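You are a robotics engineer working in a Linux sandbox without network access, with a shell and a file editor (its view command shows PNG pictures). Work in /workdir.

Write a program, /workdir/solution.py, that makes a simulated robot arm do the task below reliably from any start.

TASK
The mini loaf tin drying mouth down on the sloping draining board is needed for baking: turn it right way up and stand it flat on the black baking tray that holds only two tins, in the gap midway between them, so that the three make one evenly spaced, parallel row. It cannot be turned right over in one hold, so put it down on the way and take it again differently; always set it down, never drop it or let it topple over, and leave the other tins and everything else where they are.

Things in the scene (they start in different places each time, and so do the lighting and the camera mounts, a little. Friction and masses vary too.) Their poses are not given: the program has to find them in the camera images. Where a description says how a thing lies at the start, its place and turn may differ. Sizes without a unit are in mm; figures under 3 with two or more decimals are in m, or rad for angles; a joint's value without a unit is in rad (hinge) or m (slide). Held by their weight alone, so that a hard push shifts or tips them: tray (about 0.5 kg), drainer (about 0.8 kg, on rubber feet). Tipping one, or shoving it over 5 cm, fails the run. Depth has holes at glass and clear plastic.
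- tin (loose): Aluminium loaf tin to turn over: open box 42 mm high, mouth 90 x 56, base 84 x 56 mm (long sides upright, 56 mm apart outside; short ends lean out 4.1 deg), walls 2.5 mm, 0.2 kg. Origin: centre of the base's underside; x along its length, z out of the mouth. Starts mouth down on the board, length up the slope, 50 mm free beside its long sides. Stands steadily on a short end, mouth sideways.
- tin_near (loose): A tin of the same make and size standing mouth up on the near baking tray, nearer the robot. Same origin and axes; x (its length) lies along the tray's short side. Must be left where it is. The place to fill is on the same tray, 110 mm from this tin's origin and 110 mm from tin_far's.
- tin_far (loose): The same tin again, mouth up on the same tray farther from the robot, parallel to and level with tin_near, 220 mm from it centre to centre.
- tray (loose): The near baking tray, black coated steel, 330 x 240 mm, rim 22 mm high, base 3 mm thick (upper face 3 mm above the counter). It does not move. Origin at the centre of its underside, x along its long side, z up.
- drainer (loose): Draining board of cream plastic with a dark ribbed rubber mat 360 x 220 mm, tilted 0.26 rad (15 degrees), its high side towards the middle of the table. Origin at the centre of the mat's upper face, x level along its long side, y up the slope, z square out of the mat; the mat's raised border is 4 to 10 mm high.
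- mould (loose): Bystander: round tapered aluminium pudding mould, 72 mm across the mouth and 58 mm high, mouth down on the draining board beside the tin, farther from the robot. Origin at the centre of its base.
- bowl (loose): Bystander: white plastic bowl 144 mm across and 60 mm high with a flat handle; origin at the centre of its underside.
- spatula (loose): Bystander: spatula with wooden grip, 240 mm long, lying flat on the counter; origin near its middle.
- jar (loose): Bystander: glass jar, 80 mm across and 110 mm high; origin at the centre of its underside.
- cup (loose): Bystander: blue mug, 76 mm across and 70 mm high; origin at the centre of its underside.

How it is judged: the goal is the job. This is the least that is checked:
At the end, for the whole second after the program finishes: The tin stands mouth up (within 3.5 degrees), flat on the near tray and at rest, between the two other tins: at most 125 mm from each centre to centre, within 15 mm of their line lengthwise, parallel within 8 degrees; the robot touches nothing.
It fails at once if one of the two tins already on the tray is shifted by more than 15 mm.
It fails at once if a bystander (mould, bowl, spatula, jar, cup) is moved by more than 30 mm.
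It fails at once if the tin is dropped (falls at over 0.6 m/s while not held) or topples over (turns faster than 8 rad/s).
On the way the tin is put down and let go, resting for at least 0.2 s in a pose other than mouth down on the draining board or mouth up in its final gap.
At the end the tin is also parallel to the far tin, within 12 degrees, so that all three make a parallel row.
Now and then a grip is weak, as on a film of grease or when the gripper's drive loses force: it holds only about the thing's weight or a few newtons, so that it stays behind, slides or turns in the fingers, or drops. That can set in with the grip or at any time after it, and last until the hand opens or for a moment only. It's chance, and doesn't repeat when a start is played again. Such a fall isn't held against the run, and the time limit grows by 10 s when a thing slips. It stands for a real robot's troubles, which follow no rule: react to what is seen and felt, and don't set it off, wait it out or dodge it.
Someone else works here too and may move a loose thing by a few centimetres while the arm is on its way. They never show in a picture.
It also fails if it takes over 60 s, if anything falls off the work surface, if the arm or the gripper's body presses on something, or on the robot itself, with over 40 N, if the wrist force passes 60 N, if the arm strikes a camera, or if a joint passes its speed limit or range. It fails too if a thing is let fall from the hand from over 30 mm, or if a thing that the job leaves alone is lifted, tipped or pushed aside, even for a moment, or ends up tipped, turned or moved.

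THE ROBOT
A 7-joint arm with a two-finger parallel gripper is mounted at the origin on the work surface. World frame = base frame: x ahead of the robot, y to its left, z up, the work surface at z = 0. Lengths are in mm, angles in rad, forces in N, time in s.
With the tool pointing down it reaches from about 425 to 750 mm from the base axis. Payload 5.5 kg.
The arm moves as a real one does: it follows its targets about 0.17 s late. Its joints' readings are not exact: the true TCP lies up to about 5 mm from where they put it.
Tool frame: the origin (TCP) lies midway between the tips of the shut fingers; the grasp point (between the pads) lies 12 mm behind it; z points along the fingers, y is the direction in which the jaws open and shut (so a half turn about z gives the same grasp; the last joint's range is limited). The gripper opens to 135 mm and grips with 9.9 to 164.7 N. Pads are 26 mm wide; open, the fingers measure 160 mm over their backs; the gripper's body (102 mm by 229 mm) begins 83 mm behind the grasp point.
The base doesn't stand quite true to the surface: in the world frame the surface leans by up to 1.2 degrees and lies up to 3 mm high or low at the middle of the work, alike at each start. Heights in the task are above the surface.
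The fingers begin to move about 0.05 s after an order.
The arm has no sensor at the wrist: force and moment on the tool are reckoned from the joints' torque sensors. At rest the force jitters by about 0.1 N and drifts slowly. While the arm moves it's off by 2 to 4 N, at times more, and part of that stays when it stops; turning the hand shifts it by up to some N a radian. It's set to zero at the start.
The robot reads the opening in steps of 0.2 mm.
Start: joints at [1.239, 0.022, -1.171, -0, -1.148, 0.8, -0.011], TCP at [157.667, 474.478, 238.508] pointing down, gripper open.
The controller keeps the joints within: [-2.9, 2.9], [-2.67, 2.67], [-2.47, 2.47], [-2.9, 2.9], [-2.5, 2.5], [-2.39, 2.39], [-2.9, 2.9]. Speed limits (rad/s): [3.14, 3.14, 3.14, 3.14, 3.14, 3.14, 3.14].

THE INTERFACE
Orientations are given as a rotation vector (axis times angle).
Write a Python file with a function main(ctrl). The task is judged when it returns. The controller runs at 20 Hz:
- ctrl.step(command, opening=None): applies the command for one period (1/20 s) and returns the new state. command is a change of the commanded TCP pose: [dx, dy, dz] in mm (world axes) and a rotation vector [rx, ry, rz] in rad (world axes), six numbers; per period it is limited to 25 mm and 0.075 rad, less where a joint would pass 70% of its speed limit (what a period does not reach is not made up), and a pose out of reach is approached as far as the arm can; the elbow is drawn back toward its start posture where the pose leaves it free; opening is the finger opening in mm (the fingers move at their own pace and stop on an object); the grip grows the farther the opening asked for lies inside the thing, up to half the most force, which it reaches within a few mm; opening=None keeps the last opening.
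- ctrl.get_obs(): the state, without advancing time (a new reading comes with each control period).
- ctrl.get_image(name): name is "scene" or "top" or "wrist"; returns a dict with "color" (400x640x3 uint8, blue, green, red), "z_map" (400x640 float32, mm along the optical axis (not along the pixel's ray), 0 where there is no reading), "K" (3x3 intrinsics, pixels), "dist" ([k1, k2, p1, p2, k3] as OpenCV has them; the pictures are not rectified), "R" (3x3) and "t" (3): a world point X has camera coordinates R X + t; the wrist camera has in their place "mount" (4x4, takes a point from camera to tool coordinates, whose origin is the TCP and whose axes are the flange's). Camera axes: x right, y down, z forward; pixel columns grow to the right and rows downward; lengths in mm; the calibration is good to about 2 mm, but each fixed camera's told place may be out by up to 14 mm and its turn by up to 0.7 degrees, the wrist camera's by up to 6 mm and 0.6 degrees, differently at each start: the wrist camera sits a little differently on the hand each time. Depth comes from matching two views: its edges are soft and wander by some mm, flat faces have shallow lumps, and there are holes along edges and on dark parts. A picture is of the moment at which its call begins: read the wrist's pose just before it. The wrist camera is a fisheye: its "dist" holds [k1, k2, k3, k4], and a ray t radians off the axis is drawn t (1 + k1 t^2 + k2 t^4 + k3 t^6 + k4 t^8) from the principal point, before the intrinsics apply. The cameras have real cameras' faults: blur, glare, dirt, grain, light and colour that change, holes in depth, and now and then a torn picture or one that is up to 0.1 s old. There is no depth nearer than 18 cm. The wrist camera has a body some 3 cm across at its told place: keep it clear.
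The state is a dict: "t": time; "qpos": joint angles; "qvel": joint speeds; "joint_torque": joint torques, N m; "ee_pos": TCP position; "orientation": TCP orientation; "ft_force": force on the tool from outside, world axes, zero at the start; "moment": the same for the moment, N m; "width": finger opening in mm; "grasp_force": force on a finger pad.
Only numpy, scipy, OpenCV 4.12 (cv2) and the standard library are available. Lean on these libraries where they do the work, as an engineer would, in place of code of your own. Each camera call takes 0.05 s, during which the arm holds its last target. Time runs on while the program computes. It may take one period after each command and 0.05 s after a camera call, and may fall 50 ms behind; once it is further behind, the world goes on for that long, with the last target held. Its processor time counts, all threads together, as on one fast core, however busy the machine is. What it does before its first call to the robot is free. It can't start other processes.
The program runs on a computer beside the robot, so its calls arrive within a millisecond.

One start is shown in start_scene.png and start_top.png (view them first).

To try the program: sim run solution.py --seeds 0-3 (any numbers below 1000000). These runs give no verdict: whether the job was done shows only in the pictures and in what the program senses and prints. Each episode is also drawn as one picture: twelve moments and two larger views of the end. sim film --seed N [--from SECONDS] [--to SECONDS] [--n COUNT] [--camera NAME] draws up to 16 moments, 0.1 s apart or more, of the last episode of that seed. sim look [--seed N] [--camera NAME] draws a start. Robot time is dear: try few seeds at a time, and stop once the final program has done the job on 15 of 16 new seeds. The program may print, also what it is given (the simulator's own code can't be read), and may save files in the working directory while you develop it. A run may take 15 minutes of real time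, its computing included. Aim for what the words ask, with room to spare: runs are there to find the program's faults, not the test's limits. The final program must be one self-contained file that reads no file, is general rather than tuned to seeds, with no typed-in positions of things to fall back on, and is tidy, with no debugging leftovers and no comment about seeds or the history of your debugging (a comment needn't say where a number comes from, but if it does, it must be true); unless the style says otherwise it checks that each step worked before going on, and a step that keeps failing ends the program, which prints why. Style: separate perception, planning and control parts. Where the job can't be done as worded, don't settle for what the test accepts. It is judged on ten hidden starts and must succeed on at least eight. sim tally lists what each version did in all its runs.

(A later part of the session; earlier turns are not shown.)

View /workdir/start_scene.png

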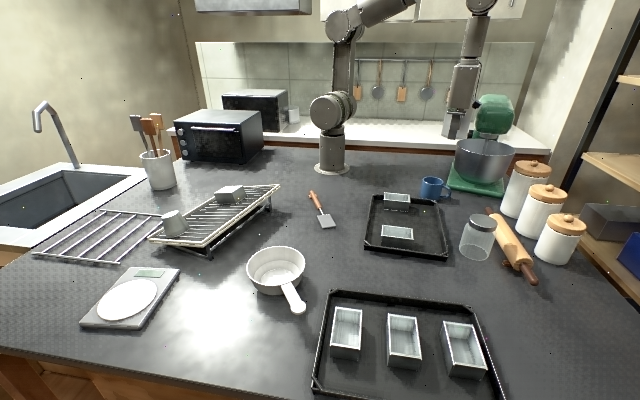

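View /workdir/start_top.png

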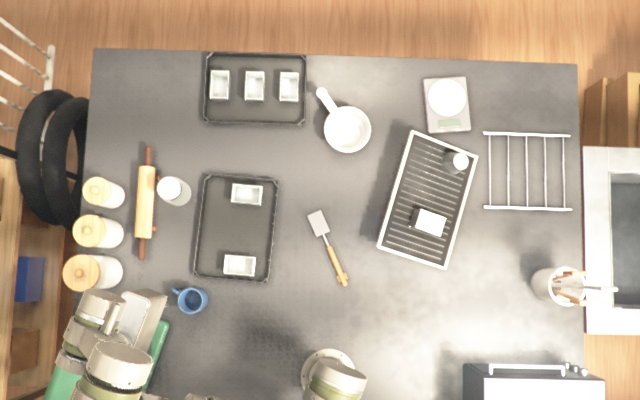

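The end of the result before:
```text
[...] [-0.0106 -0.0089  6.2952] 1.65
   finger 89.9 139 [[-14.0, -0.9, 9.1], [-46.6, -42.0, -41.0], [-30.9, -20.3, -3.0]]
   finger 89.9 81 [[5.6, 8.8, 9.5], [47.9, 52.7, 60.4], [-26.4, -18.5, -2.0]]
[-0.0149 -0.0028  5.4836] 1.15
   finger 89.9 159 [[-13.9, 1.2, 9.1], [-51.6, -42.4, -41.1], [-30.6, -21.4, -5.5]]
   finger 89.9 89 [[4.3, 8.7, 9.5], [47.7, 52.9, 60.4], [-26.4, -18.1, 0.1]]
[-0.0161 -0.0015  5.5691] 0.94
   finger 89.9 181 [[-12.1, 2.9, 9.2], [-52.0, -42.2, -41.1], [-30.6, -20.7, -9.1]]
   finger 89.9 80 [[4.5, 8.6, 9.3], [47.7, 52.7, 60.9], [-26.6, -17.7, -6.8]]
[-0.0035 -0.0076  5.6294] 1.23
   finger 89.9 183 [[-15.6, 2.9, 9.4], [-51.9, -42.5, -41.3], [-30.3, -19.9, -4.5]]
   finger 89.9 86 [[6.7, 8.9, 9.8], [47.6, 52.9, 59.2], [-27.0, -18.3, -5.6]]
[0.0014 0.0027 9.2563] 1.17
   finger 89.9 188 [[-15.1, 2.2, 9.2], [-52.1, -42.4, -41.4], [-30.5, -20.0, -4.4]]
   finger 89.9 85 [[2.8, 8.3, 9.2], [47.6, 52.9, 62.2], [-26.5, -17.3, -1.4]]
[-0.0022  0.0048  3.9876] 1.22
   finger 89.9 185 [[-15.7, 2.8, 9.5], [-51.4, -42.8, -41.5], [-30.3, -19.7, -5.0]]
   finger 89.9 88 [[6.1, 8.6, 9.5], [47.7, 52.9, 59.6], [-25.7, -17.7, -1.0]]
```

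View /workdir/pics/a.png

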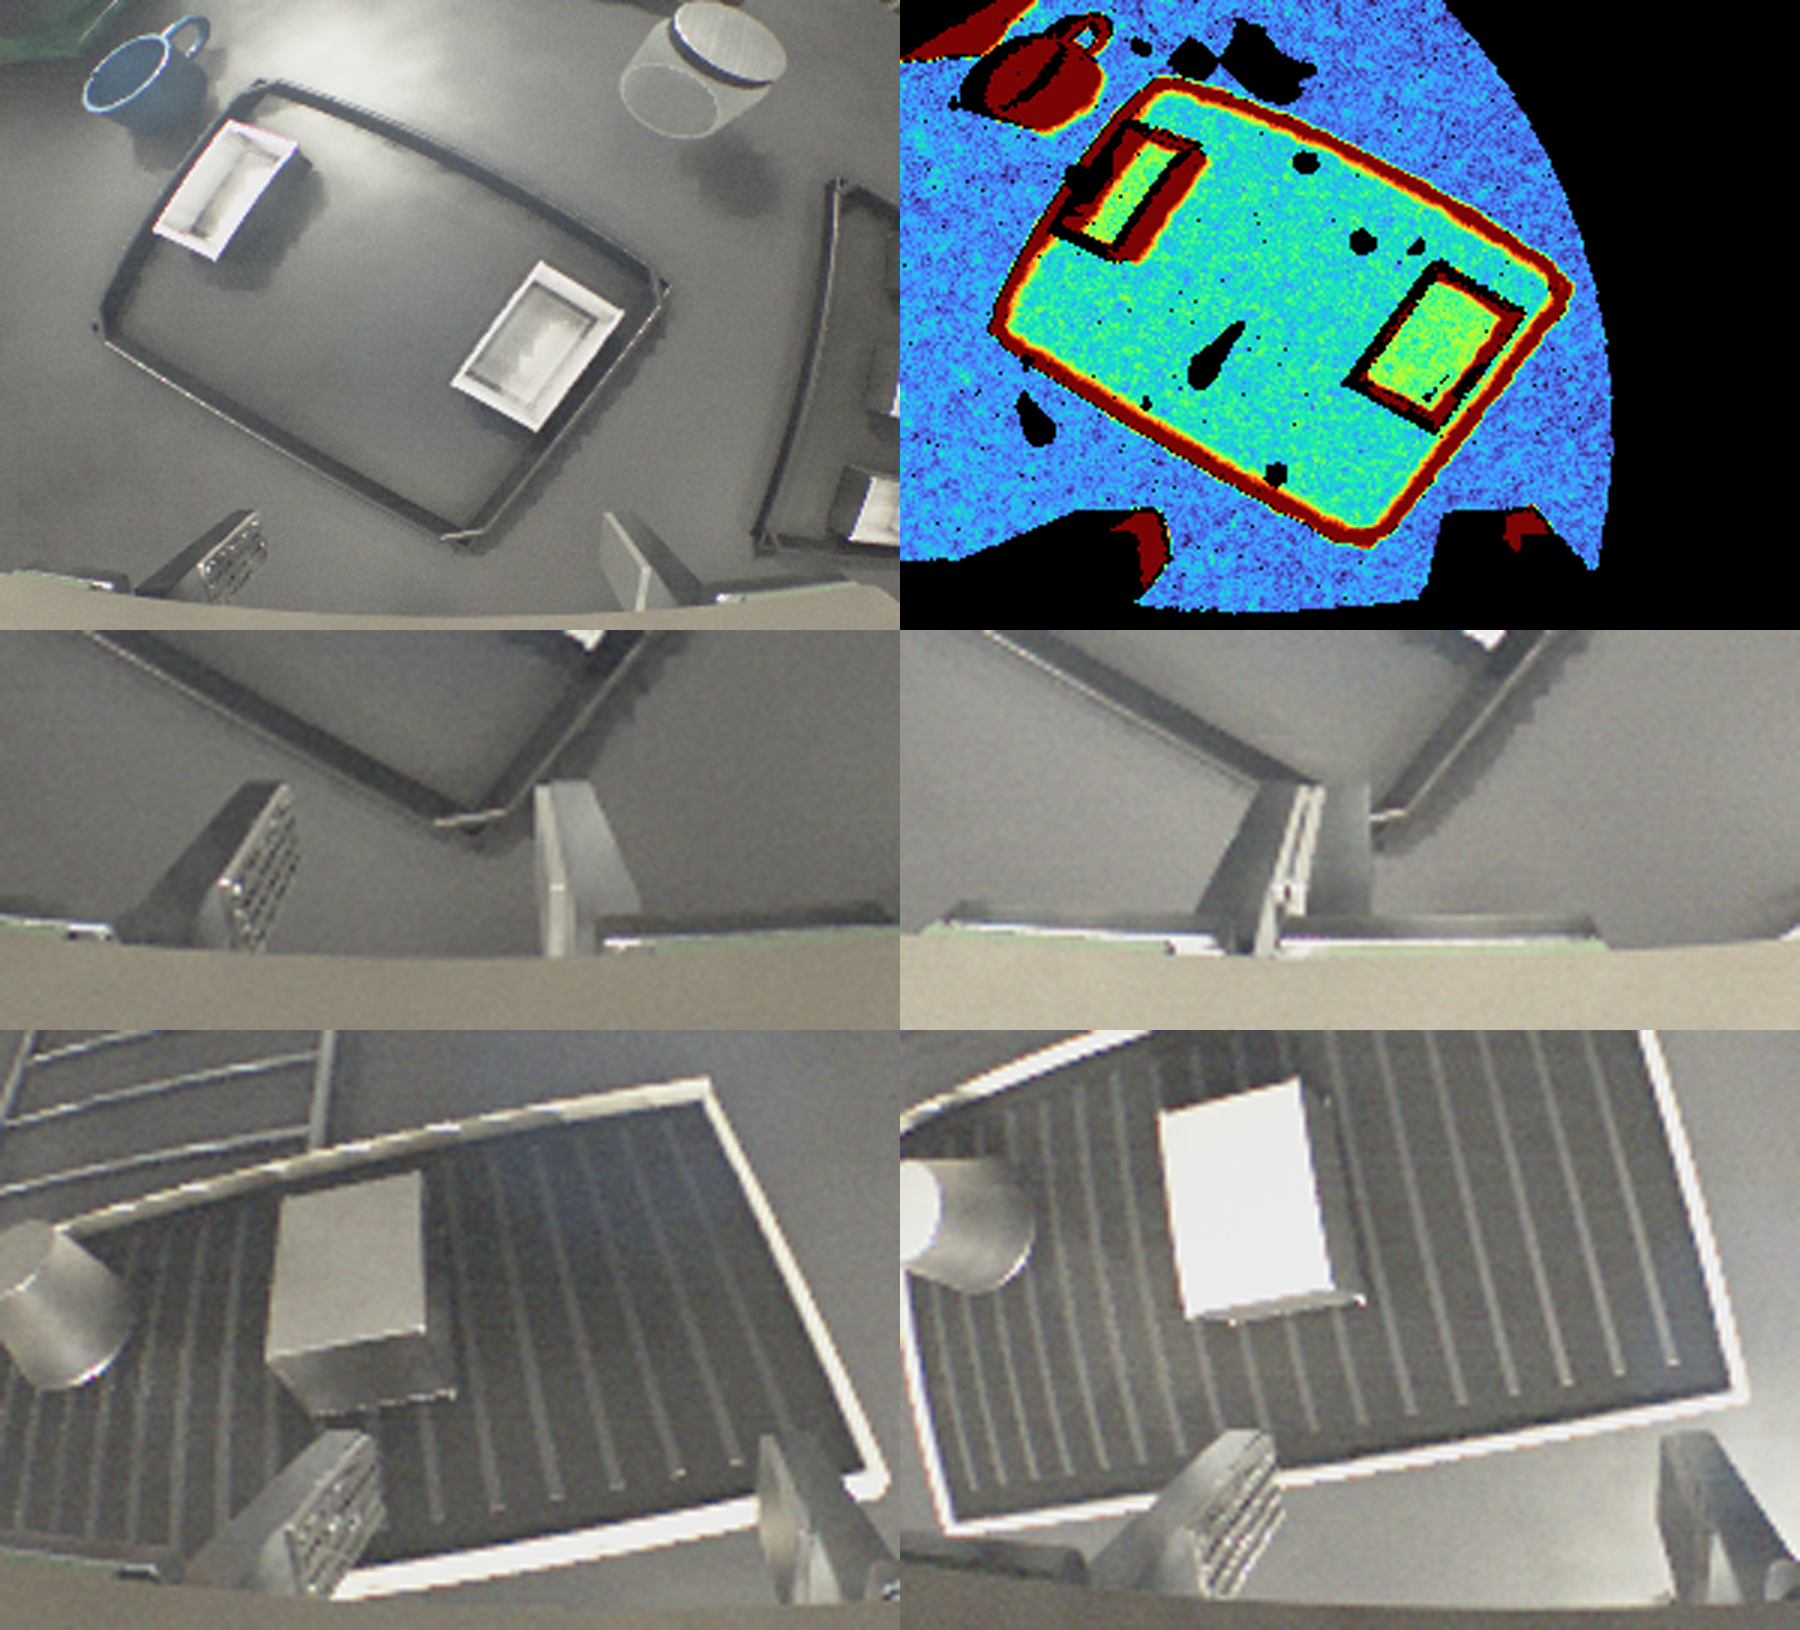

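```bash
cd /workdir; cat > dev/p0_head.py <<'E'
"""Turn the loaf tin on the draining board right way up and set it between the two tins on the tray.

The tin is gripped across its long sides with the hand leaning one way, stood on a short end in the
tray's gap, gripped again with the hand leaning the other way, and laid down mouth up. Each hold is
planned from the pose the tin is seen in, so the same loop also recovers it after a slip or a fall.

Parts: geometry, perception, planning, control, task. Units are mm, rad, N and s; poses are 4x4.
"""
from dataclasses import dataclass
from functools import cached_property
from itertools import combinations, product

import cv2
import numpy as np
from scipy import ndimage
from scipy.spatial import ConvexHull
from scipy.spatial.transform import Rotation, Slerp

cv2.setNumThreads(1)


class Failure(Exception):
    """The job cannot go on; the message says why."""


# ======================================================================================
# Geometry
# ======================================================================================

X, Y, Z = np.eye(3)

TIN_HEIGHT, TIN_WIDTH, TIN_BASE, TIN_MOUTH, TIN_WALL = 42.0, 56.0, 84.0, 90.0, 2.5
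TIN_CENTRE = np.array([0.0, 0.0, TIN_HEIGHT / 2])
TIN_BALANCE = np.array([0.0, 0.0, 16.0])    # centre of mass of the five walls
ROW_PITCH = 110.0
TRAY_FLOOR = 3.0
MAT_SIZE, MAT_TILT = (360.0, 220.0), 0.26

MAX_OPENING = 135.0
GRASP_DEPTH = 12.0                          # grasp point behind the TCP
PAD_HALF, FINGER_THICKNESS = 13.0, 12.5
BODY_FRONT, BODY_HALF = -95.0, (51.0, 114.5)
WRIST_BACK = 415.0                          # last bend of the wrist behind the TCP
SHOULDER = np.array([0.0, 0.0, 279.0])


def pose(rotation=np.eye(3), position=(0.0, 0.0, 0.0)):
    result = np.eye(4)
    result[:3, :3], result[:3, 3] = rotation, position
    return result


def apply(transform, points):
    return points @ transform[:3, :3].T + transform[:3, 3]


def inv(transform):
    return np.linalg.inv(transform)


def shifted(transform, offset):
    return pose(position=offset) @ transform


def turn(rotvec):
    return Rotation.from_rotvec(rotvec).as_matrix()


def unit(vectors):
    return vectors / np.linalg.norm(vectors, axis=-1, keepdims=True)


def angle_between(a, b):
    return np.arccos(np.clip(a @ b, -1.0, 1.0))


def frame(origin, normal, along=X):
    """Frame with z along `normal` and x as near to `along` as it can be."""
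    side = unit(np.cross(normal, along))
    return pose(np.c_[np.cross(side, normal), side, normal], origin)


def lattice(*axes):
    return np.stack(np.meshgrid(*axes, indexing="ij"), axis=-1).reshape(-1, len(axes))


def span(low, high, step):
    return np.linspace(low, high, int(np.ceil((high - low) / step)) + 1)


def pose_gap(a, b):
    """Distance between the origins of two poses and the angle between their axes."""
    return np.linalg.norm(a[:3, 3] - b[:3, 3]), Rotation.from_matrix(a[:3, :3].T @ b[:3, :3]).magnitude()


class Tin:
    """The tin's shape, with sample points on its faces and edges."""

    FLARE = np.arctan((TIN_MOUTH - TIN_BASE) / 2 / TIN_HEIGHT)
    END = np.array([np.cos(FLARE), 0.0, -np.sin(FLARE)])
    # Outward normals of the faces it can rest on.
    FACES = {"base": [-Z], "mouth": [Z], "end": [END, END * (-1, 1, 1)], "side": [Y, -Y]}

    def __init__(self, spacing):
        normals = np.array(sum(self.FACES.values(), []))
        outer = self.corners()
        inner = self.corners(TIN_WALL)
        offsets = (outer @ normals.T).max(axis=0)
        members = [np.flatnonzero(abs(outer @ n - d) < 1e-6) for n, d in zip(normals, offsets)]
        faces, edges = [], []
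        for normal, quad in zip(normals, members):
            if normal[2] < 1:
                faces += [(p, normal, 0) for p in self._fill(outer[quad], spacing)]
                faces += [(p, -normal, 1) for p in self._fill(inner[quad], spacing)]
        for i, j in combinations(range(len(normals)), 2):
            shared = np.intersect1d(members[i], members[j])
            if len(shared) == 2:
                a, b = outer[shared]
                edges += [(a + s * (b - a), unit(b - a), normals[i], normals[j])
                          for s in self._steps(b - a, 0.6 * spacing)]
        self.face_points, self.face_normals, self.inside = map(np.array, zip(*faces))
        self.edge_points, self.edge_directions, *self.edge_normals = map(np.array, zip(*edges))

    @staticmethod
    def _steps(side, spacing):
        count = round(np.linalg.norm(side) / spacing)
        return (np.arange(count) + 0.5) / count

    @classmethod
    def _fill(cls, quad, spacing):
        a, b, c, d = quad
        return [(1 - s) * (a + t * (c - a)) + s * (b + t * (d - b))
                for s in cls._steps(b - a, spacing) for t in cls._steps(c - a, spacing)]

    @staticmethod
    def corners(inset=0.0):
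        return np.array([(sx * (length / 2 - inset), sy * (TIN_WIDTH / 2 - inset), z)
                         for z, length in ((inset, TIN_BASE), (TIN_HEIGHT, TIN_MOUTH))
                         for sx in (-1, 1) for sy in (-1, 1)])

    def seen_from(self, eye):
        """Face points with normals, and edge points with directions, in sight from `eye` (tin frame)."""
        sight = eye - self.face_points
        facing = np.sum(unit(sight) * self.face_normals, axis=1) > 0.25
        at_mouth = self.face_points + sight * (TIN_HEIGHT - self.face_points[:, 2:]) / np.maximum(sight[:, 2:], 1e-3)
        through_mouth = np.all(abs(at_mouth[:, :2]) < np.array([TIN_MOUTH, TIN_WIDTH]) / 2 - 2 * TIN_WALL, axis=1)
        faces = facing & (through_mouth | (self.inside == 0))
        sight = eye - self.edge_points
        edges = np.any([np.sum(sight * normals, axis=1) > 0 for normals in self.edge_normals], axis=0)
        return self.face_points[faces], self.face_normals[faces], self.edge_points[edges], self.edge_directions[edges]

    @classmethod
    def resting(cls, down, along):
        """Pose resting on z = 0, centred over the origin, with normal `down` below and axis `along` on x."""
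        rotation = frame(np.zeros(3), -down, along)[:3, :3].T
        centre = rotation @ TIN_CENTRE
        return pose(rotation, (-centre[0], -centre[1], -(cls.corners() @ rotation[2]).min()))

    @classmethod
    def lowest_face(cls, tin, up):
        """Name and normal of the face turned most nearly downward, and how far it is from level."""
        down = -up @ tin[:3, :3]
        tilt, name, normal = min(((angle_between(n, down), name, n) for name, normals in cls.FACES.items()
                                  for n in normals), key=lambda entry: entry[0])
        return name, normal, tilt

    @staticmethod
    def contains(tin, points, margin):
        local = apply(inv(tin), points) - TIN_CENTRE
        return np.all(abs(local) < np.array([TIN_MOUTH, TIN_WIDTH, TIN_HEIGHT]) / 2 + margin, axis=-1)

    @staticmethod
    def gap(a, b):
        """Shift and turn between two poses of the tin, whose two ends are alike."""
        a, b = a @ pose(position=TIN_CENTRE), b @ pose(position=TIN_CENTRE)
        return min(pose_gap(a, b), pose_gap(a, b @ pose(turn(np.pi * Z))), key=lambda gap: gap[1])


COARSE_TIN, FINE_TIN = Tin(11.0), Tin(6.0)


def row_tins(row):
    """Poses of the two tins on the tray; `row` lies on its floor between them, x along the row."""
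    return [row @ shifted(Tin.resting(-Z, Y), side * ROW_PITCH * X) for side in (-1, 1)]


E
cat > dev/p1_perc.py <<'E'
# ======================================================================================
# Perception
# ======================================================================================

class Lens:
    """Maps between camera coordinates and pixels."""

    def __init__(self, image):
        self.matrix, self.dist = np.array(image["K"], float), np.array(image["dist"], float)
        self.fisheye = "mount" in image
        rows, columns = image["z_map"].shape
        pixels = lattice(np.arange(rows), np.arange(columns))[:, None, ::-1].astype(np.float32)
        undistort = cv2.fisheye.undistortPoints if self.fisheye else cv2.undistortPoints
        plane = undistort(pixels, self.matrix, self.dist).reshape(rows, columns, 2)
        self.rays = np.dstack([plane, np.ones((rows, columns))]).astype(np.float32)

    def project(self, x, y, z):
        """Pixel columns and rows; written out because OpenCV also works out unwanted Jacobians."""
        k = self.dist.tolist()
        if self.fisheye:
            radius = np.sqrt(x * x + y * y) + 1e-6
            angle = np.arctan2(radius, z)
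            s = angle * angle
            scale = angle * (1 + s * (k[0] + s * (k[1] + s * (k[2] + s * k[3])))) / radius
            x, y = x * scale, y * scale
        else:
            x, y = x / z, y / z
            s = x * x + y * y
            scale = 1 + s * (k[0] + s * (k[1] + s * k[4]))
            x, y = (x * scale + 2 * k[2] * x * y + k[3] * (s + 2 * x * x),
                    y * scale + 2 * k[3] * x * y + k[2] * (s + 2 * y * y))
        (fx, _, cx), (_, fy, cy) = self.matrix[:2].tolist()
        return fx * x + cx, fy * y + cy


class View:
    """Three pictures from one standpoint, merged by their median against grain, tears and holes."""

    EDGE_BINS = 8
    FULL_EDGE = 9.0     # grey levels per pixel that count as a certain edge

    def __init__(self, images, lens, camera):
        self.lens, self.camera = lens, camera
        self.grey = self._median([cv2.cvtColor(i["color"], cv2.COLOR_BGR2GRAY) for i in images]).astype(np.float32)
        depths = [np.asarray(i["z_map"], np.float32) for i in images]
        depth = self._median(depths)
        self.depth = np.where(depth > 0, depth, np.max(depths, axis=0))
        self.clear = np.ones(self.depth.shape, bool)
        self.clear[[0, -1]] = self.clear[:, [0, -1]] = False
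        self._edges = {}

    @staticmethod
    def _median(three):
        a, b, c = three
        return np.maximum(np.minimum(a, b), np.minimum(np.maximum(a, b), c))

    def hide(self, hidden):
        self.clear &= ~hidden
        self.depth[hidden] = 0

    def pixels(self, points):
        return self.lens.project(*np.moveaxis(apply(inv(self.camera), points), -1, 0))

    def index(self, u, v):
        """Flat index of the nearest pixel; places outside the picture fall on its border."""
        rows, columns = self.depth.shape
        return np.clip(v + 0.5, 0, rows - 1).astype(np.int32) * columns + np.clip(u + 0.5, 0, columns - 1).astype(np.int32)

    def brightness(self, points):
        u, v = self.pixels(points)
        return cv2.remap(self.smooth, u.astype(np.float32), v.astype(np.float32), cv2.INTER_LINEAR)

    @cached_property
    def smooth(self):
        return cv2.GaussianBlur(self.grey, (0, 0), 0.7)

    @cached_property
    def points(self):
        return cv2.transform(self.lens.rays * self.depth[..., None], self.camera[:3])

    @cached_property
    def cloud(self):
        """Denoised surface points, without those smeared across depth edges."""
        depth = cv2.medianBlur(self.depth, 5)
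        known = np.where(depth > 0, depth, np.nan)
        kernel = np.ones((3, 3), np.uint8)
        step = cv2.dilate(depth, kernel) - cv2.erode(np.nan_to_num(known, nan=1e6), kernel)
        solid = (depth > 0) & (self.depth > 0) & (step < 10 * depth / self.lens.matrix[1, 1])
        return apply(self.camera, self.lens.rays[solid] * depth[solid, None])

    @cached_property
    def _oriented_edges(self):
        gx, gy = (cv2.Sobel(self.smooth, cv2.CV_32F, *order, scale=0.125) for order in ((1, 0), (0, 1)))
        across = [abs(cv2.addWeighted(gx, np.cos(a), gy, np.sin(a), 0))
                  for a in np.arange(self.EDGE_BINS) * np.pi / self.EDGE_BINS]
        gain = 255 / self.FULL_EDGE
        return [cv2.addWeighted(g, gain, across[k - self.EDGE_BINS // 2], -gain, 0, dtype=cv2.CV_8U)
                for k, g in enumerate(across)]

    def edges(self, radius):
        """Per direction and pixel, the strength (0 to 255) of the best edge within `radius` pixels."""
        if radius not in self._edges:
            kernel = np.ones((2 * radius + 1,) * 2, np.uint8)
            self._edges[radius] = np.stack([cv2.dilate(e, kernel).ravel() for e in self._oriented_edges])
        return self._edges[radius]


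class Cameras:
    """Takes views; the wrist camera's place on the hand is corrected from its sight of the fingers."""

    BODY_SHADOW = 33.0      # on the body's front plane, nothing is seen below this tool x

    def __init__(self, ctrl):
        self.ctrl, self.lenses, self.mount = ctrl, {}, None

    def _take(self, name):
        images = [self.ctrl.get_image(name) for _ in range(3)]
        if name not in self.lenses:
            self.lenses[name] = Lens(images[0])
        return images, self.lenses[name]

    def fixed(self, name):
        images, lens = self._take(name)
        return View(images, lens, inv(pose(images[0]["R"], images[0]["t"])))

    def wrist(self):
        state = self.ctrl.get_obs()
        tool = pose(turn(state["orientation"]), state["ee_pos"])
        images, lens = self._take("wrist")
        if self.mount is None:
            self._calibrate(View(images, lens, np.array(images[0]["mount"], float)), state["width"])
        view = View(images, lens, tool @ self.mount)
        view.hide(self._hand_mask(lens, state["width"]))
        return view

    def _calibrate(self, view, opening):
        x, y, z = view.points[view.depth > 0].T
        finger = (abs(x) < 25) & (abs(abs(y) - opening / 2) < 20) & (z > -35) & (z < -4)
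        offset = np.zeros(3)
        if finger.sum() > 40:
            flank = np.percentile(x[finger], 75)
            offset[0] = PAD_HALF - flank
            pad = finger & (y < 0) & (x < flank - 6)
            if pad.sum() > 15:
                offset[1] = -opening / 2 - np.median(y[pad])
        self.mount = shifted(view.camera, np.clip(offset, -8, 8))
        rays = view.lens.rays @ self.mount[:3, :3].T.astype(np.float32)
        reach = (BODY_FRONT - self.mount[2, 3]) / np.maximum(rays[..., 2], 1e-3)
        self.body_mask = self.mount[0, 3] + reach * rays[..., 0] < self.BODY_SHADOW

    def _hand_mask(self, lens, opening):
        mask = self.body_mask.astype(np.uint8)
        for side in (-1, 1):
            box = lattice((-PAD_HALF - 3, PAD_HALF + 3),
                          side * (opening / 2 + np.array([-3, FINGER_THICKNESS + 3])), (BODY_FRONT, 4))
            outline = np.column_stack(lens.project(*apply(inv(self.mount), box).T))
            cv2.fillConvexPoly(mask, cv2.convexHull(outline.round().astype(np.int32)), 1)
        return mask > 0


def fit_plane(points, start, bands):
    """Refit the plane of frame `start` to the points within each of the narrowing `bands` of it."""
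    points = points[::max(1, len(points) // 6000)]
    for band in bands:
        local = apply(inv(start), points)
        near = local[abs(local[:, 2]) < band]
        if len(near) < 100:
            break
        a, b, c = np.linalg.lstsq(np.c_[near[:, :2], np.ones(len(near))], near[:, 2], rcond=None)[0]
        start = start @ frame(c * Z, unit(np.array([-a, -b, 1.0])))
    return start


def within(plane, points, size):
    """Which points lie over the rectangle of `size` centred in frame `plane`."""
    return np.all(abs(apply(inv(plane), points)[..., :2]) < np.asarray(size) / 2, axis=-1)


def level(view):
    """Correct a fixed camera's pose so that the counter it sees lies at z = 0."""
    counter = pose(position=600 * X)
    points = view.cloud[within(counter, view.cloud, (800, 1100))]
    correction = counter @ inv(fit_plane(points, counter, (40, 20, 12, 8, 6)))
    view.camera, view.cloud = correction @ view.camera, apply(correction, view.cloud)
    return view


class HeightMap:
    """Height of the highest thing over each cell of the counter; the loose tin is left out."""

    CELL = 4.0
    LOW, SHAPE = np.array([-200.0, -900.0]), (350, 450)
    UNSEEN = -100.0

    def __init__(self, clouds):
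        self.heights = np.maximum(np.max([self.raster(c) for c in clouds], axis=0), 0)
        self.centres = np.c_[self.LOW + (lattice(*map(np.arange, self.SHAPE)) + 0.5) * self.CELL,
                             np.zeros(self.heights.size)].reshape(*self.SHAPE, 3)

    @classmethod
    def cells(cls, points):
        index = ((points[..., :2] - cls.LOW) / cls.CELL).astype(np.int32)
        return np.clip(index[..., 0], 0, cls.SHAPE[0] - 1), np.clip(index[..., 1], 0, cls.SHAPE[1] - 1)

    @classmethod
    def raster(cls, points):
        heights = np.full(cls.SHAPE, cls.UNSEEN, np.float32)
        np.maximum.at(heights, cls.cells(points), points[:, 2].astype(np.float32))
        return heights

    @classmethod
    def disc(cls, radius):
        return cv2.getStructuringElement(cv2.MORPH_ELLIPSE, (2 * round(radius / cls.CELL) + 1,) * 2)

    def update(self, points):
        """Replace the part that `points` cover; small holes take the height of the nearest cell seen."""
        fresh = self.raster(points)
        seen = fresh > self.UNSEEN
        covered = cv2.morphologyEx(seen.astype(np.uint8), cv2.MORPH_CLOSE, self.disc(20)) > 0
        nearest = ndimage.distance_transform_edt(~seen, return_distances=False, return_indices=True)
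        self.heights[covered] = fresh[tuple(nearest)][covered]

    def footprint(self, tin, margin):
        mask = np.zeros(self.SHAPE, np.uint8)
        outline = np.column_stack(self.cells(apply(tin, Tin.corners()))[::-1])
        cv2.fillConvexPoly(mask, cv2.convexHull(outline), 1)
        return cv2.dilate(mask, self.disc(margin)) > 0

    def erase(self, tin, support):
        mask = self.footprint(tin, 8)
        self.heights[mask] = (support[:3, 3] - self.centres[mask]) @ support[:3, 2] / support[2, 2]

    def with_tins(self, tins):
        heights = self.heights.copy()
        for tin in tins:
            mask = self.footprint(tin, 0)
            heights[mask] = np.maximum(heights[mask], apply(tin, Tin.corners())[:, 2].max())
        return heights


def find_drainer(view):
    """Frame of the mat: the raised patch of the right size and slope."""
    points = view.cloud[(view.cloud[:, 2] > 30) & (view.cloud[:, 2] < 190)]
    raised = cv2.morphologyEx((HeightMap.raster(points) > 0).astype(np.uint8), cv2.MORPH_CLOSE, HeightMap.disc(8))
    count, labels = cv2.connectedComponents(cv2.morphologyEx(raised, cv2.MORPH_OPEN, HeightMap.disc(24)))
    owners = labels[HeightMap.cells(points)]
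    found = []
    for label in range(1, count):
        patch = points[owners == label]
        if len(patch) < 1500:
            continue
        plane = fit_plane(patch, pose(position=patch.mean(axis=0)), (80, 30, 15, 10, 8))
        centre, size, degrees = cv2.minAreaRect(apply(inv(plane), patch)[:, :2].astype(np.float32))
        plane = plane @ pose(turn(np.radians(degrees + 90 * (size[0] < size[1])) * Z), (*centre, 0))
        misfit = (np.linalg.norm(np.sort(size)[::-1] - MAT_SIZE) / 100
                  + abs(angle_between(plane[:3, 2], Z) - MAT_TILT) / 0.15)
        found.append((misfit, plane))
    misfit, plane = min(found, key=lambda entry: entry[0], default=(np.inf, None))
    return plane if misfit < 1.5 else None


def find_row(view):
    """Frame between two bright tins 220 mm apart within reach that have no third between them."""
    cell, rim = 3.0, TRAY_FLOOR + TIN_HEIGHT
    xs, ys = np.arange(200, 1000, cell), np.arange(-750, 750, cell)
    places = lattice(xs, ys, [rim]).reshape(len(xs), len(ys), 3)
    picture = view.brightness(places)
    patch = lattice(*[np.arange(-22, 23) * cell] * 2, [0.0]).reshape(45, 45, 3)
    half = np.array([TIN_WIDTH, TIN_MOUTH]) / 2
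    reachable = abs(np.linalg.norm(places[..., :2], axis=-1) - 590) < 220
    best, row = 0.3, None
    for yaw in np.arange(0, np.pi, np.radians(6)):
        outside = np.max(abs(patch @ turn(yaw * Z))[..., :2] - half, axis=-1)
        inner, ring = outside < 0, (outside > 2) & (outside < 16)
        weights = ((inner | ring) / (inner | ring).sum()).astype(np.float32)
        template = (inner / inner.sum() - ring / ring.sum()).astype(np.float32) / 2
        spread = cv2.filter2D(picture ** 2, -1, weights) - cv2.filter2D(picture, -1, weights) ** 2
        match = cv2.filter2D(picture, -1, template) / np.sqrt(np.maximum(spread, 0) + 100)
        step = np.round(ROW_PITCH / cell * np.array([np.cos(yaw), np.sin(yaw)])).astype(int)
        pair = np.minimum(np.roll(match, step, (0, 1)), np.roll(match, -step, (0, 1)))
        score = (pair - np.maximum(match, 0)) * reachable
        if score.max() > best:
            best = score.max()
            row = pose(turn(yaw * Z), places.reshape(-1, 3)[score.argmax()] - TIN_HEIGHT * Z)
    return row


@dataclass
class Match:
    """A pose of the tin with the evidence for it."""
    tin: np.ndarray
    score: float
    edge_share: float       # mean strength of the picture's edges along the tin's, 0 to 1
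    depth_share: float      # share of the depth readings on it that agree

    @property
    def convincing(self):
        return self.score > 40 and self.edge_share > 0.45 and self.depth_share > 0.6


def weigh(view, model, tin, offsets, slack):
    """Score, edge share and depth share for the pose `tin` shifted by each of `offsets`."""
    to_camera = inv(view.camera)
    middle = to_camera @ shifted(tin, offsets.mean(axis=0))
    faces, normals, edges, directions = model.seen_from(inv(middle)[:3, 3])
    shifts = ((offsets - offsets.mean(axis=0)) @ to_camera[:3, :3].T).astype(np.float32)

    def locate(samples):
        x, y, z = shifts.T[:, :, None] + apply(middle, samples).T[:, None].astype(np.float32)
        return view.index(*view.lens.project(x, y, z)), z

    index, expected = locate(faces)
    depth = view.depth.ravel()[index]
    facing = -np.sum(unit(apply(middle, faces)) * (normals @ middle[:3, :3].T), axis=1).astype(np.float32)
    beyond = (depth - expected) * facing
    read = depth > 0
    agree, through, hidden = ((read & test) @ facing
                              for test in (abs(beyond) <= slack, beyond > slack, beyond < -slack))

    (u0, v0), (u1, v1) = (view.lens.project(*apply(middle, p).T) for p in (edges, edges + directions))
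    bins = np.round(np.arctan2(u0 - u1, v1 - v0) / np.pi * View.EDGE_BINS).astype(int) % View.EDGE_BINS
    index, _ = locate(edges)
    clear = view.clear.ravel()[index]
    radius = max(1, round(0.6 * slack * view.lens.matrix[1, 1] / np.linalg.norm(middle[:3, 3])))
    strength = (view.edges(radius)[bins, index] * clear).sum(axis=1) / 255
    count = clear.sum(axis=1)
    score = agree - 1.5 * through - 0.5 * hidden + 2 * (strength - 0.4 * count)
    return score, strength / (count + 1), (agree + 3) / (agree + through + hidden + 3)


def align(view, tin, axes, freedom, reaches=(7, 5, 4, 3, 2.5, 2.5)):
    """Pull a pose onto the picture's edges and depth by robust Gauss-Newton steps.

    `freedom` is the spread allowed to each step: turns about, then shifts along, the columns of `axes`.
    """
    for reach in reaches:
        faces, normals, edges, directions = FINE_TIN.seen_from(apply(inv(tin), view.camera[:3, 3]))
        faces, normals, edges = apply(tin, faces), normals @ tin[:3, :3].T, apply(tin, edges)

        index = view.index(*view.pixels(faces))
        miss = view.points.reshape(-1, 3)[index] - faces
        face_error = np.sum(miss * normals, axis=1)
        face_weight = 0.4 * (view.depth.ravel()[index] > 0) * (np.linalg.norm(miss, axis=1) < 3 * reach)

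        across = unit(np.cross(directions @ tin[:3, :3].T, edges - view.camera[:3, 3]))
        probes = np.linspace(-1.3 * reach, 1.3 * reach, 27)
        profile = view.brightness(edges[:, None] + probes[:, None] * across[:, None])
        slope = abs(np.gradient(profile, probes, axis=1))
        best = np.argmax(np.sqrt(slope) * np.exp(-0.5 * (probes / (1.5 * reach)) ** 2), axis=1)
        peak = np.where(abs(probes - probes[best, None]) < 2.0, slope, 0) ** 3 + 1e-9
        edge_error = peak @ probes / peak.sum(axis=1)
        edge_weight = np.minimum(slope[np.arange(len(best)), best] / 8, 1) ** 2
        edge_weight *= view.clear.ravel()[view.index(*view.pixels(edges))]

        centre = apply(tin, TIN_CENTRE)
        pulls, error = np.r_[normals, across], np.r_[face_error, edge_error]
        weight = np.r_[face_weight, edge_weight] / (1 + (2 * error / reach) ** 2) ** 2
        jacobian = np.c_[np.cross(np.r_[faces, edges] - centre, pulls) @ axes, pulls @ axes] * freedom
        step = freedom * np.linalg.solve((jacobian.T * weight) @ jacobian + np.eye(6), jacobian.T @ (weight * error))
        tin = pose(turn(axes @ step[:3]), centre + axes @ step[3:]) @ shifted(tin, -centre)
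    return Match(tin, *(float(value[0]) for value in weigh(view, FINE_TIN, tin, np.zeros((1, 3)), 3.0)))


FREE = np.array([0.05, 0.05, 0.05, 3, 3, 3])
ON_PLANE = np.array([0, 0, 0.05, 3, 3, 1])      # in the axes of the plane
IN_JAWS = np.array([0, 0.05, 0, 3, 0.3, 3])     # in the axes of the tool


def search(view, poses, offsets, axes, freedom, keep):
    """The best match among `poses` shifted by `offsets`, after aligning the `keep` most promising."""
    ranked = []
    for tin in poses:
        scores = weigh(view, COARSE_TIN, tin, offsets, 6.0)[0]
        ranked.append((scores.max(), shifted(tin, offsets[scores.argmax()])))
    ranked.sort(key=lambda entry: -entry[0])
    return max((align(view, tin, axes, freedom) for _, tin in ranked[:keep]), key=lambda match: match.score)


def search_near(view, tin, plane, radius, freedom):
    """Look for a tin that may have been slid and turned a little on `plane`."""
    centre, axes = apply(tin, TIN_CENTRE), plane[:3, :3]
    poses = [pose(turn(yaw * axes[:, 2]), centre) @ shifted(tin, -centre) for yaw in np.radians(span(-24, 24, 8))]
    return search(view, poses, lattice(*[span(-radius, radius, 5)] * 2, [0.0]) @ axes.T, axes, freedom, keep=2)


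def search_resting(view, plane, points, faces):
    """Look for a tin lying on one of `faces` on `plane`, wherever `points` stand high enough above it."""
    local = apply(inv(plane), points)
    local = local[(local[:, 2] > 26) & (local[:, 2] < 105)]
    step = 7.0
    cells, counts = np.unique(np.round(local[:, :2] / step), axis=0, return_counts=True)
    cells = cells[counts > 2]
    if len(cells) < 4:
        return None
    around = lattice(*[np.arange(-4, 5)] * 2)
    cells = np.unique((cells[:, None] + around[np.linalg.norm(around, axis=1) < 4.2]).reshape(-1, 2), axis=0)
    poses = [plane @ pose(turn(yaw * Z)) @ Tin.resting(Tin.FACES[face][0], X if face == "side" else Y)
             for face in faces for yaw in np.radians(np.arange(0, 180 if face in ("base", "mouth") else 360, 12))]
    return search(view, poses, step * cells @ plane[:3, :2].T, plane[:3, :3], FREE, keep=2 * len(faces))


def search_in_hand(view, tool, tin):
    """Look for a tin that may have slid and turned between the pads."""
    centre, axes = apply(tin, TIN_CENTRE), tool[:3, :3]
    poses = [pose(turn(angle * axes[:, 1]), centre) @ shifted(tin, -centre) for angle in np.radians(span(-112, 112, 7))]
    offsets = apply(tool, lattice(span(-40, 40, 5), [0.0], span(-35, 40, 5))) - centre
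    return search(view, poses, offsets, axes, IN_JAWS, keep=5)


class Scene:
    """What is known of the work place: the row, the drainer, the obstacles and the tin at rest."""

    def __init__(self, cameras, tool):
        self.cameras, self.tin = cameras, None
        for _ in range(3):
            top = level(cameras.fixed("top"))
            self.row, self.drainer = find_row(top), find_drainer(top)
            if self.row is not None and self.drainer is not None:
                break
        else:
            raise Failure("the top camera does not show " + ("two tins on a tray" if self.row is None else "the drainer"))
        clouds = [top.cloud, level(cameras.fixed("scene")).cloud]
        self.map = HeightMap([cloud[~self._robot(cloud, tool)] for cloud in clouds])

    @staticmethod
    def _robot(points, tool):
        """Points of the upright hand or of the links above it."""
        local = apply(inv(tool), points)
        hand = np.all(abs(local[:, :2]) < np.add(BODY_HALF, (50, 30)), axis=1) & (local[:, 2] < 25)
        return hand | (points[:, 2] > 430)

    def support(self, point):
        """Frame of the surface under a point."""
        return self.drainer if within(self.drainer, point, MAT_SIZE) and point[2] > 45 else self.row

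    def obstacles(self, with_tin):
        return self.map.with_tins(row_tins(self.row) + [self.tin] * (with_tin and self.tin is not None))

    def measure_row(self, view):
        """Measure the tray's floor and both its tins from above; say whether they were seen."""
        floor = view.cloud[within(self.row, view.cloud, (120, 170))]
        self.row = fit_plane(floor, self.row, (20, 8, 3, 2))
        self.map.update(view.cloud)
        return self.track_row(view, trust=False)

    def track_row(self, view, trust=True):
        """Follow the tins on the tray, should they have moved; say whether they were seen."""
        ends = []
        for tin in row_tins(self.row):
            match = align(view, tin, self.row[:3, :3], ON_PLANE) if trust else None
            if match is None or not match.convincing:
                match = search_near(view, tin, self.row, 50, ON_PLANE)
            if not match.convincing:
                return False
            ends.append(apply(inv(self.row), match.tin[:3, 3]) * (1, 1, 0))
        if abs(np.linalg.norm(ends[1] - ends[0]) - 2 * ROW_PITCH) > 12:
            return False
        self.row = self.row @ frame(np.mean(ends, axis=0), Z, ends[1] - ends[0])
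        return True

    def measure_drainer(self, view):
        mat = view.cloud[within(self.drainer, view.cloud, np.subtract(MAT_SIZE, 50))]
        self.drainer = fit_plane(mat, self.drainer, (25, 12, 5, 3))

    def track_tin(self, view, expected):
        """Find the tin at rest at or near its expected pose; say whether it was seen."""
        support = self.support(apply(expected, TIN_CENTRE))
        match = align(view, expected, support[:3, :3], FREE)
        if not match.convincing or match.depth_share < 0.85:
            match = max(match, search_near(view, expected, support, 50, FREE), key=lambda m: m.score)
        return self._accept(view, match)

    def find_tin(self, view, place, radius, faces=tuple(Tin.FACES)):
        """Find the tin at rest on any of `faces` within `radius` of `place`; say whether it was seen."""
        points = view.cloud[np.linalg.norm(view.cloud[:, :2] - place[:2], axis=1) < radius]
        for other in row_tins(self.row):
            points = points[~Tin.contains(other, points, 10)]
        on_mat = within(self.drainer, points, np.add(MAT_SIZE, 50))
        matches = [search_resting(view, self.drainer, points[on_mat], faces),
                   search_resting(view, self.row, points[~on_mat], faces)]
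        matches = [match for match in matches if match is not None]
        return bool(matches) and self._accept(view, max(matches, key=lambda match: match.score))

    def _accept(self, view, match):
        centre = apply(match.tin, TIN_CENTRE)
        if not match.convincing or any(Tin.contains(other, centre, 10) for other in row_tins(self.row)):
            return False
        self.tin = match.tin
        self.map.update(view.cloud[~Tin.contains(self.tin, view.cloud, 8)])
        self.map.erase(self.tin, self.support(centre))
        return True


E
cat dev/p0_head.py dev/p1_perc.py > dev/perc.py
cat > dev/util.py <<'E'
import cv2,numpy as np
def draw(S,view,tins,k=3,box=None):
    g=cv2.cvtColor(np.clip(view.grey,0,255).astype(np.uint8),cv2.COLOR_GRAY2BGR)
    g[~view.clear]=(g[~view.clear]*[1,.8,.6]).astype(np.uint8)
    g=cv2.resize(g,None,fx=k,fy=k,interpolation=cv2.INTER_CUBIC)
    for t,c in zip(tins,[(0,0,255),(0,255,0),(0,255,255),(255,0,255)]*3):
        e=S.FINE_TIN.seen_from(S.apply(S.inv(t),view.camera[:3,3]))[2]
        for u,v in zip(*view.pixels(S.apply(t,e))): cv2.circle(g,(int((u+.5)*k),int((v+.5)*k)),1,c,-1)
    if box: g=g[box[1]*k:box[3]*k,box[0]*k:box[2]*k]
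    return g
def grid(t,n):
    t=list(t)
    while len(t)%n:t.append(t[0]*0)
    return np.vstack([np.hstack(t[i:i+n]) for i in range(0,len(t),n)])
E
cat > dev/t1.py <<'E'
import sys,pickle,glob,time;sys.path.insert(0,'dev')
import perc as S,numpy as np,cv2
from util import *
np.set_printoptions(suppress=True,precision=2,linewidth=150)
class C:
    def __init__(s,d):s.d=d;s.i=0
    def get_image(s,n):
        s.i+=1;x=s.d[n];return x[s.i%3] if isinstance(x,list) else x
    def get_obs(s):return s.d['obs']
T=[];scs=[]
for f in sorted(glob.glob('data/cap*')):
    d=pickle.load(open(f,'rb'));c=C(d);cam=S.Cameras(c);o=d['obs'];t=time.time()
    sc=S.Scene(cam,S.pose(S.turn(o['orientation']),o['ee_pos']));scs.append(sc)
    t1=time.time();cam.wrist()
    print(round(t1-t,2),round(time.time()-t1,2),sc.row[:3,3],sc.row[:3,0],sc.drainer[:3,3],sc.drainer[:3,2],sc.drainer[:3,0],cam.mount[:3,3]-np.array(d['wrist'][0]['mount'])[:3,3])
    T.append(cv2.applyColorMap(np.clip(sc.map.heights[::-1,::-1]*1.2,0,255).astype(np.uint8),cv2.COLORMAP_TURBO))
log,sh=pickle.load(open('data/explore2.pkl','rb'));sc=scs[1];cam=sc.cameras;cam.mount=None
I=[]
oa=S.align
def al(*a,**k):
    m=oa(*a,**k);print('      ',m.tin[:3,3],m.tin[:3,2],round(m.score),round(m.edge_share,2),round(m.depth_share,2));return m
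S.align=al
for i,s in enumerate(sh):
    if i in(1,2,3,4):continue
    cam.ctrl=C(s);t=time.time();v=cam.wrist()
    if i==0:print(sc.measure_row(v),sc.row[:3,3])
    elif i<7:print(sc.track_row(v),sc.row[:3,3])
    else:
        sc.measure_drainer(v);print(sc.find_tin(v,sc.drainer[:3,3],220,('mouth',) if i<10 else tuple(S.Tin.FACES)))
    print(i,time.time()-t)
    I.append(draw(S,v,S.row_tins(sc.row)+([sc.tin] if sc.tin is not None else []),2,(130,60,430,270)))
T.append(cv2.applyColorMap(np.clip(sc.map.heights[::-1,::-1]*1.2,0,255).astype(np.uint8),cv2.COLORMAP_TURBO))
cv2.imwrite('pics/a.png',grid(T,4));cv2.imwrite('pics/b.png',grid(I,3))
E
OMP_NUM_THREADS=1 python3 dev/t1.py
```

View /workdir/pics/a.png

View /workdir/pics/b.png

```text
1.88 0.07 [551. 138.   3.] [0.98 0.21 0.  ] [ 503.   -296.87   61.37] [-0.02 -0.25  0.97] [-0.99  0.14  0.02] [ 1.15 -1.48 -0.  ]
1.88 0.07 [497. 264.   3.] [-0.91  0.41  0.  ] [ 519.22 -343.06   61.76] [ 0.03 -0.25  0.97] [ 0.99  0.11 -0.  ] [ 4.46 -2.98 -0.  ]
1.79 0.06 [578. 216.   3.] [0.99 0.1  0.  ] [ 590.89 -307.71   62.24] [ 0.01 -0.26  0.97] [0.99 0.1  0.02] [ 5.82 -2.01 -0.  ]
1.75 0.07 [482. 315.   3.] [-0.98  0.21  0.  ] [ 433.36 -164.33   61.53] [-0.11 -0.22  0.97] [-0.9   0.43 -0.01] [ 3.94  3.14 -0.  ]
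1.61 0.06 [539. 177.   3.] [-0.81  0.59  0.  ] [ 480.06 -178.49   61.23] [ 0.06 -0.25  0.97] [ 0.97  0.23 -0.  ] [-2.99 -2.45 -0.  ]
1.72 0.06 [521. 183.   3.] [0.99 0.1  0.  ] [ 481.51 -346.44   61.33] [-0.1  -0.22  0.97] [-0.91  0.42  0.  ] [ 0.64 -1.09 -0.  ]
       [585.07 223.99   7.2 ] [0.02 0.   1.  ] 244 0.99 1.0
       [585.07 223.98   7.2 ] [0.02 0.   1.  ] 244 0.99 1.0
       [382.59 308.1   10.96] [0.02 0.   1.  ] 221 0.79 1.0
       [382.54 308.1   10.88] [0.02 0.   1.  ] 223 0.79 1.0
True [483.8  266.05   8.73]
0 0.17091989517211914
       [584.65 223.78   3.99] [0.02 0.   1.  ] 184 0.78 1.0
       [384.54 309.55   8.76] [0.02 0.   1.  ] 135 0.83 1.0
True [484.64 266.67   8.71]
5 0.049489736557006836
       [587.74 220.74   9.1 ] [0.02 0.   1.  ] 195 0.93 0.98
       [384.55 303.12  12.26] [0.02 0.   1.  ] 264 0.88 0.96
True [486.11 261.93   8.7 ]
6 0.05345273017883301
       [ 491.23 -355.    109.74] [-0.03  0.22 -0.97] 139 0.99 0.96
       [ 491.22 -355.02  109.67] [-0.03  0.22 -0.97] 139 0.99 0.96
True
7 0.12335705757141113
       [ 488.11 -355.31  106.79] [-0.05  0.26 -0.96] 159 0.96 1.0
       [ 500.82 -341.26  107.62] [ 0.    0.38 -0.93] 103 0.84 0.64
True
8 0.11752128601074219
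       [ 491.58 -355.82  110.95] [-0.01  0.23 -0.97] 224 0.96 0.97
       [ 491.57 -355.79  111.03] [-0.01  0.23 -0.97] 226 0.96 0.98
True
9 0.11750650405883789
       [ 493.04 -355.15  110.38] [-0.01  0.25 -0.97] 257 0.95 1.0
       [ 493.1  -354.64  110.54] [-0.04  0.25 -0.97] 271 0.93 0.99
       [ 493.09 -354.49  110.55] [-0.03  0.25 -0.97] 238 0.91 0.97
       [ 491.36 -341.93   73.41] [ 0.01 -0.24  0.97] 137 0.94 0.13
       [ 675.16 -363.41   89.95] [-0.68 -0.7  -0.2 ] 94 0.67 0.57
       [ 673.49 -367.74   88.33] [-0.79 -0.6  -0.14] 95 0.69 0.53
       [ 647.21 -395.11   80.87] [0.53 0.82 0.21] 99 0.67 0.67
       [ 644.66 -394.     81.6 ] [0.66 0.73 0.16] 122 0.7 0.73
True
10 0.6715598106384277
       [ 490.58 -353.97  107.25] [-0.03  0.25 -0.97] 262 0.87 1.0
       [ 490.06 -342.16   65.66] [ 0.02 -0.31  0.95] 143 0.88 0.31
       [ 666.7  -352.79   88.94] [-0.46 -0.85 -0.25] 82 0.61 0.69
       [ 490.57 -354.09  107.23] [-0.03  0.25 -0.97] 263 0.87 1.0
       [ 491.56 -353.94  107.24] [ 0.01  0.26 -0.97] 262 0.91 0.98
       [ 670.43 -359.97   87.11] [-0.73 -0.66 -0.18] 13 0.44 0.61
       [ 646.58 -388.46   78.9 ] [0.47 0.85 0.24] 69 0.61 0.57
       [ 665.02 -352.54   87.62] [-0.37 -0.9  -0.22] 104 0.65 0.76
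True
11 0.7078499794006348
```

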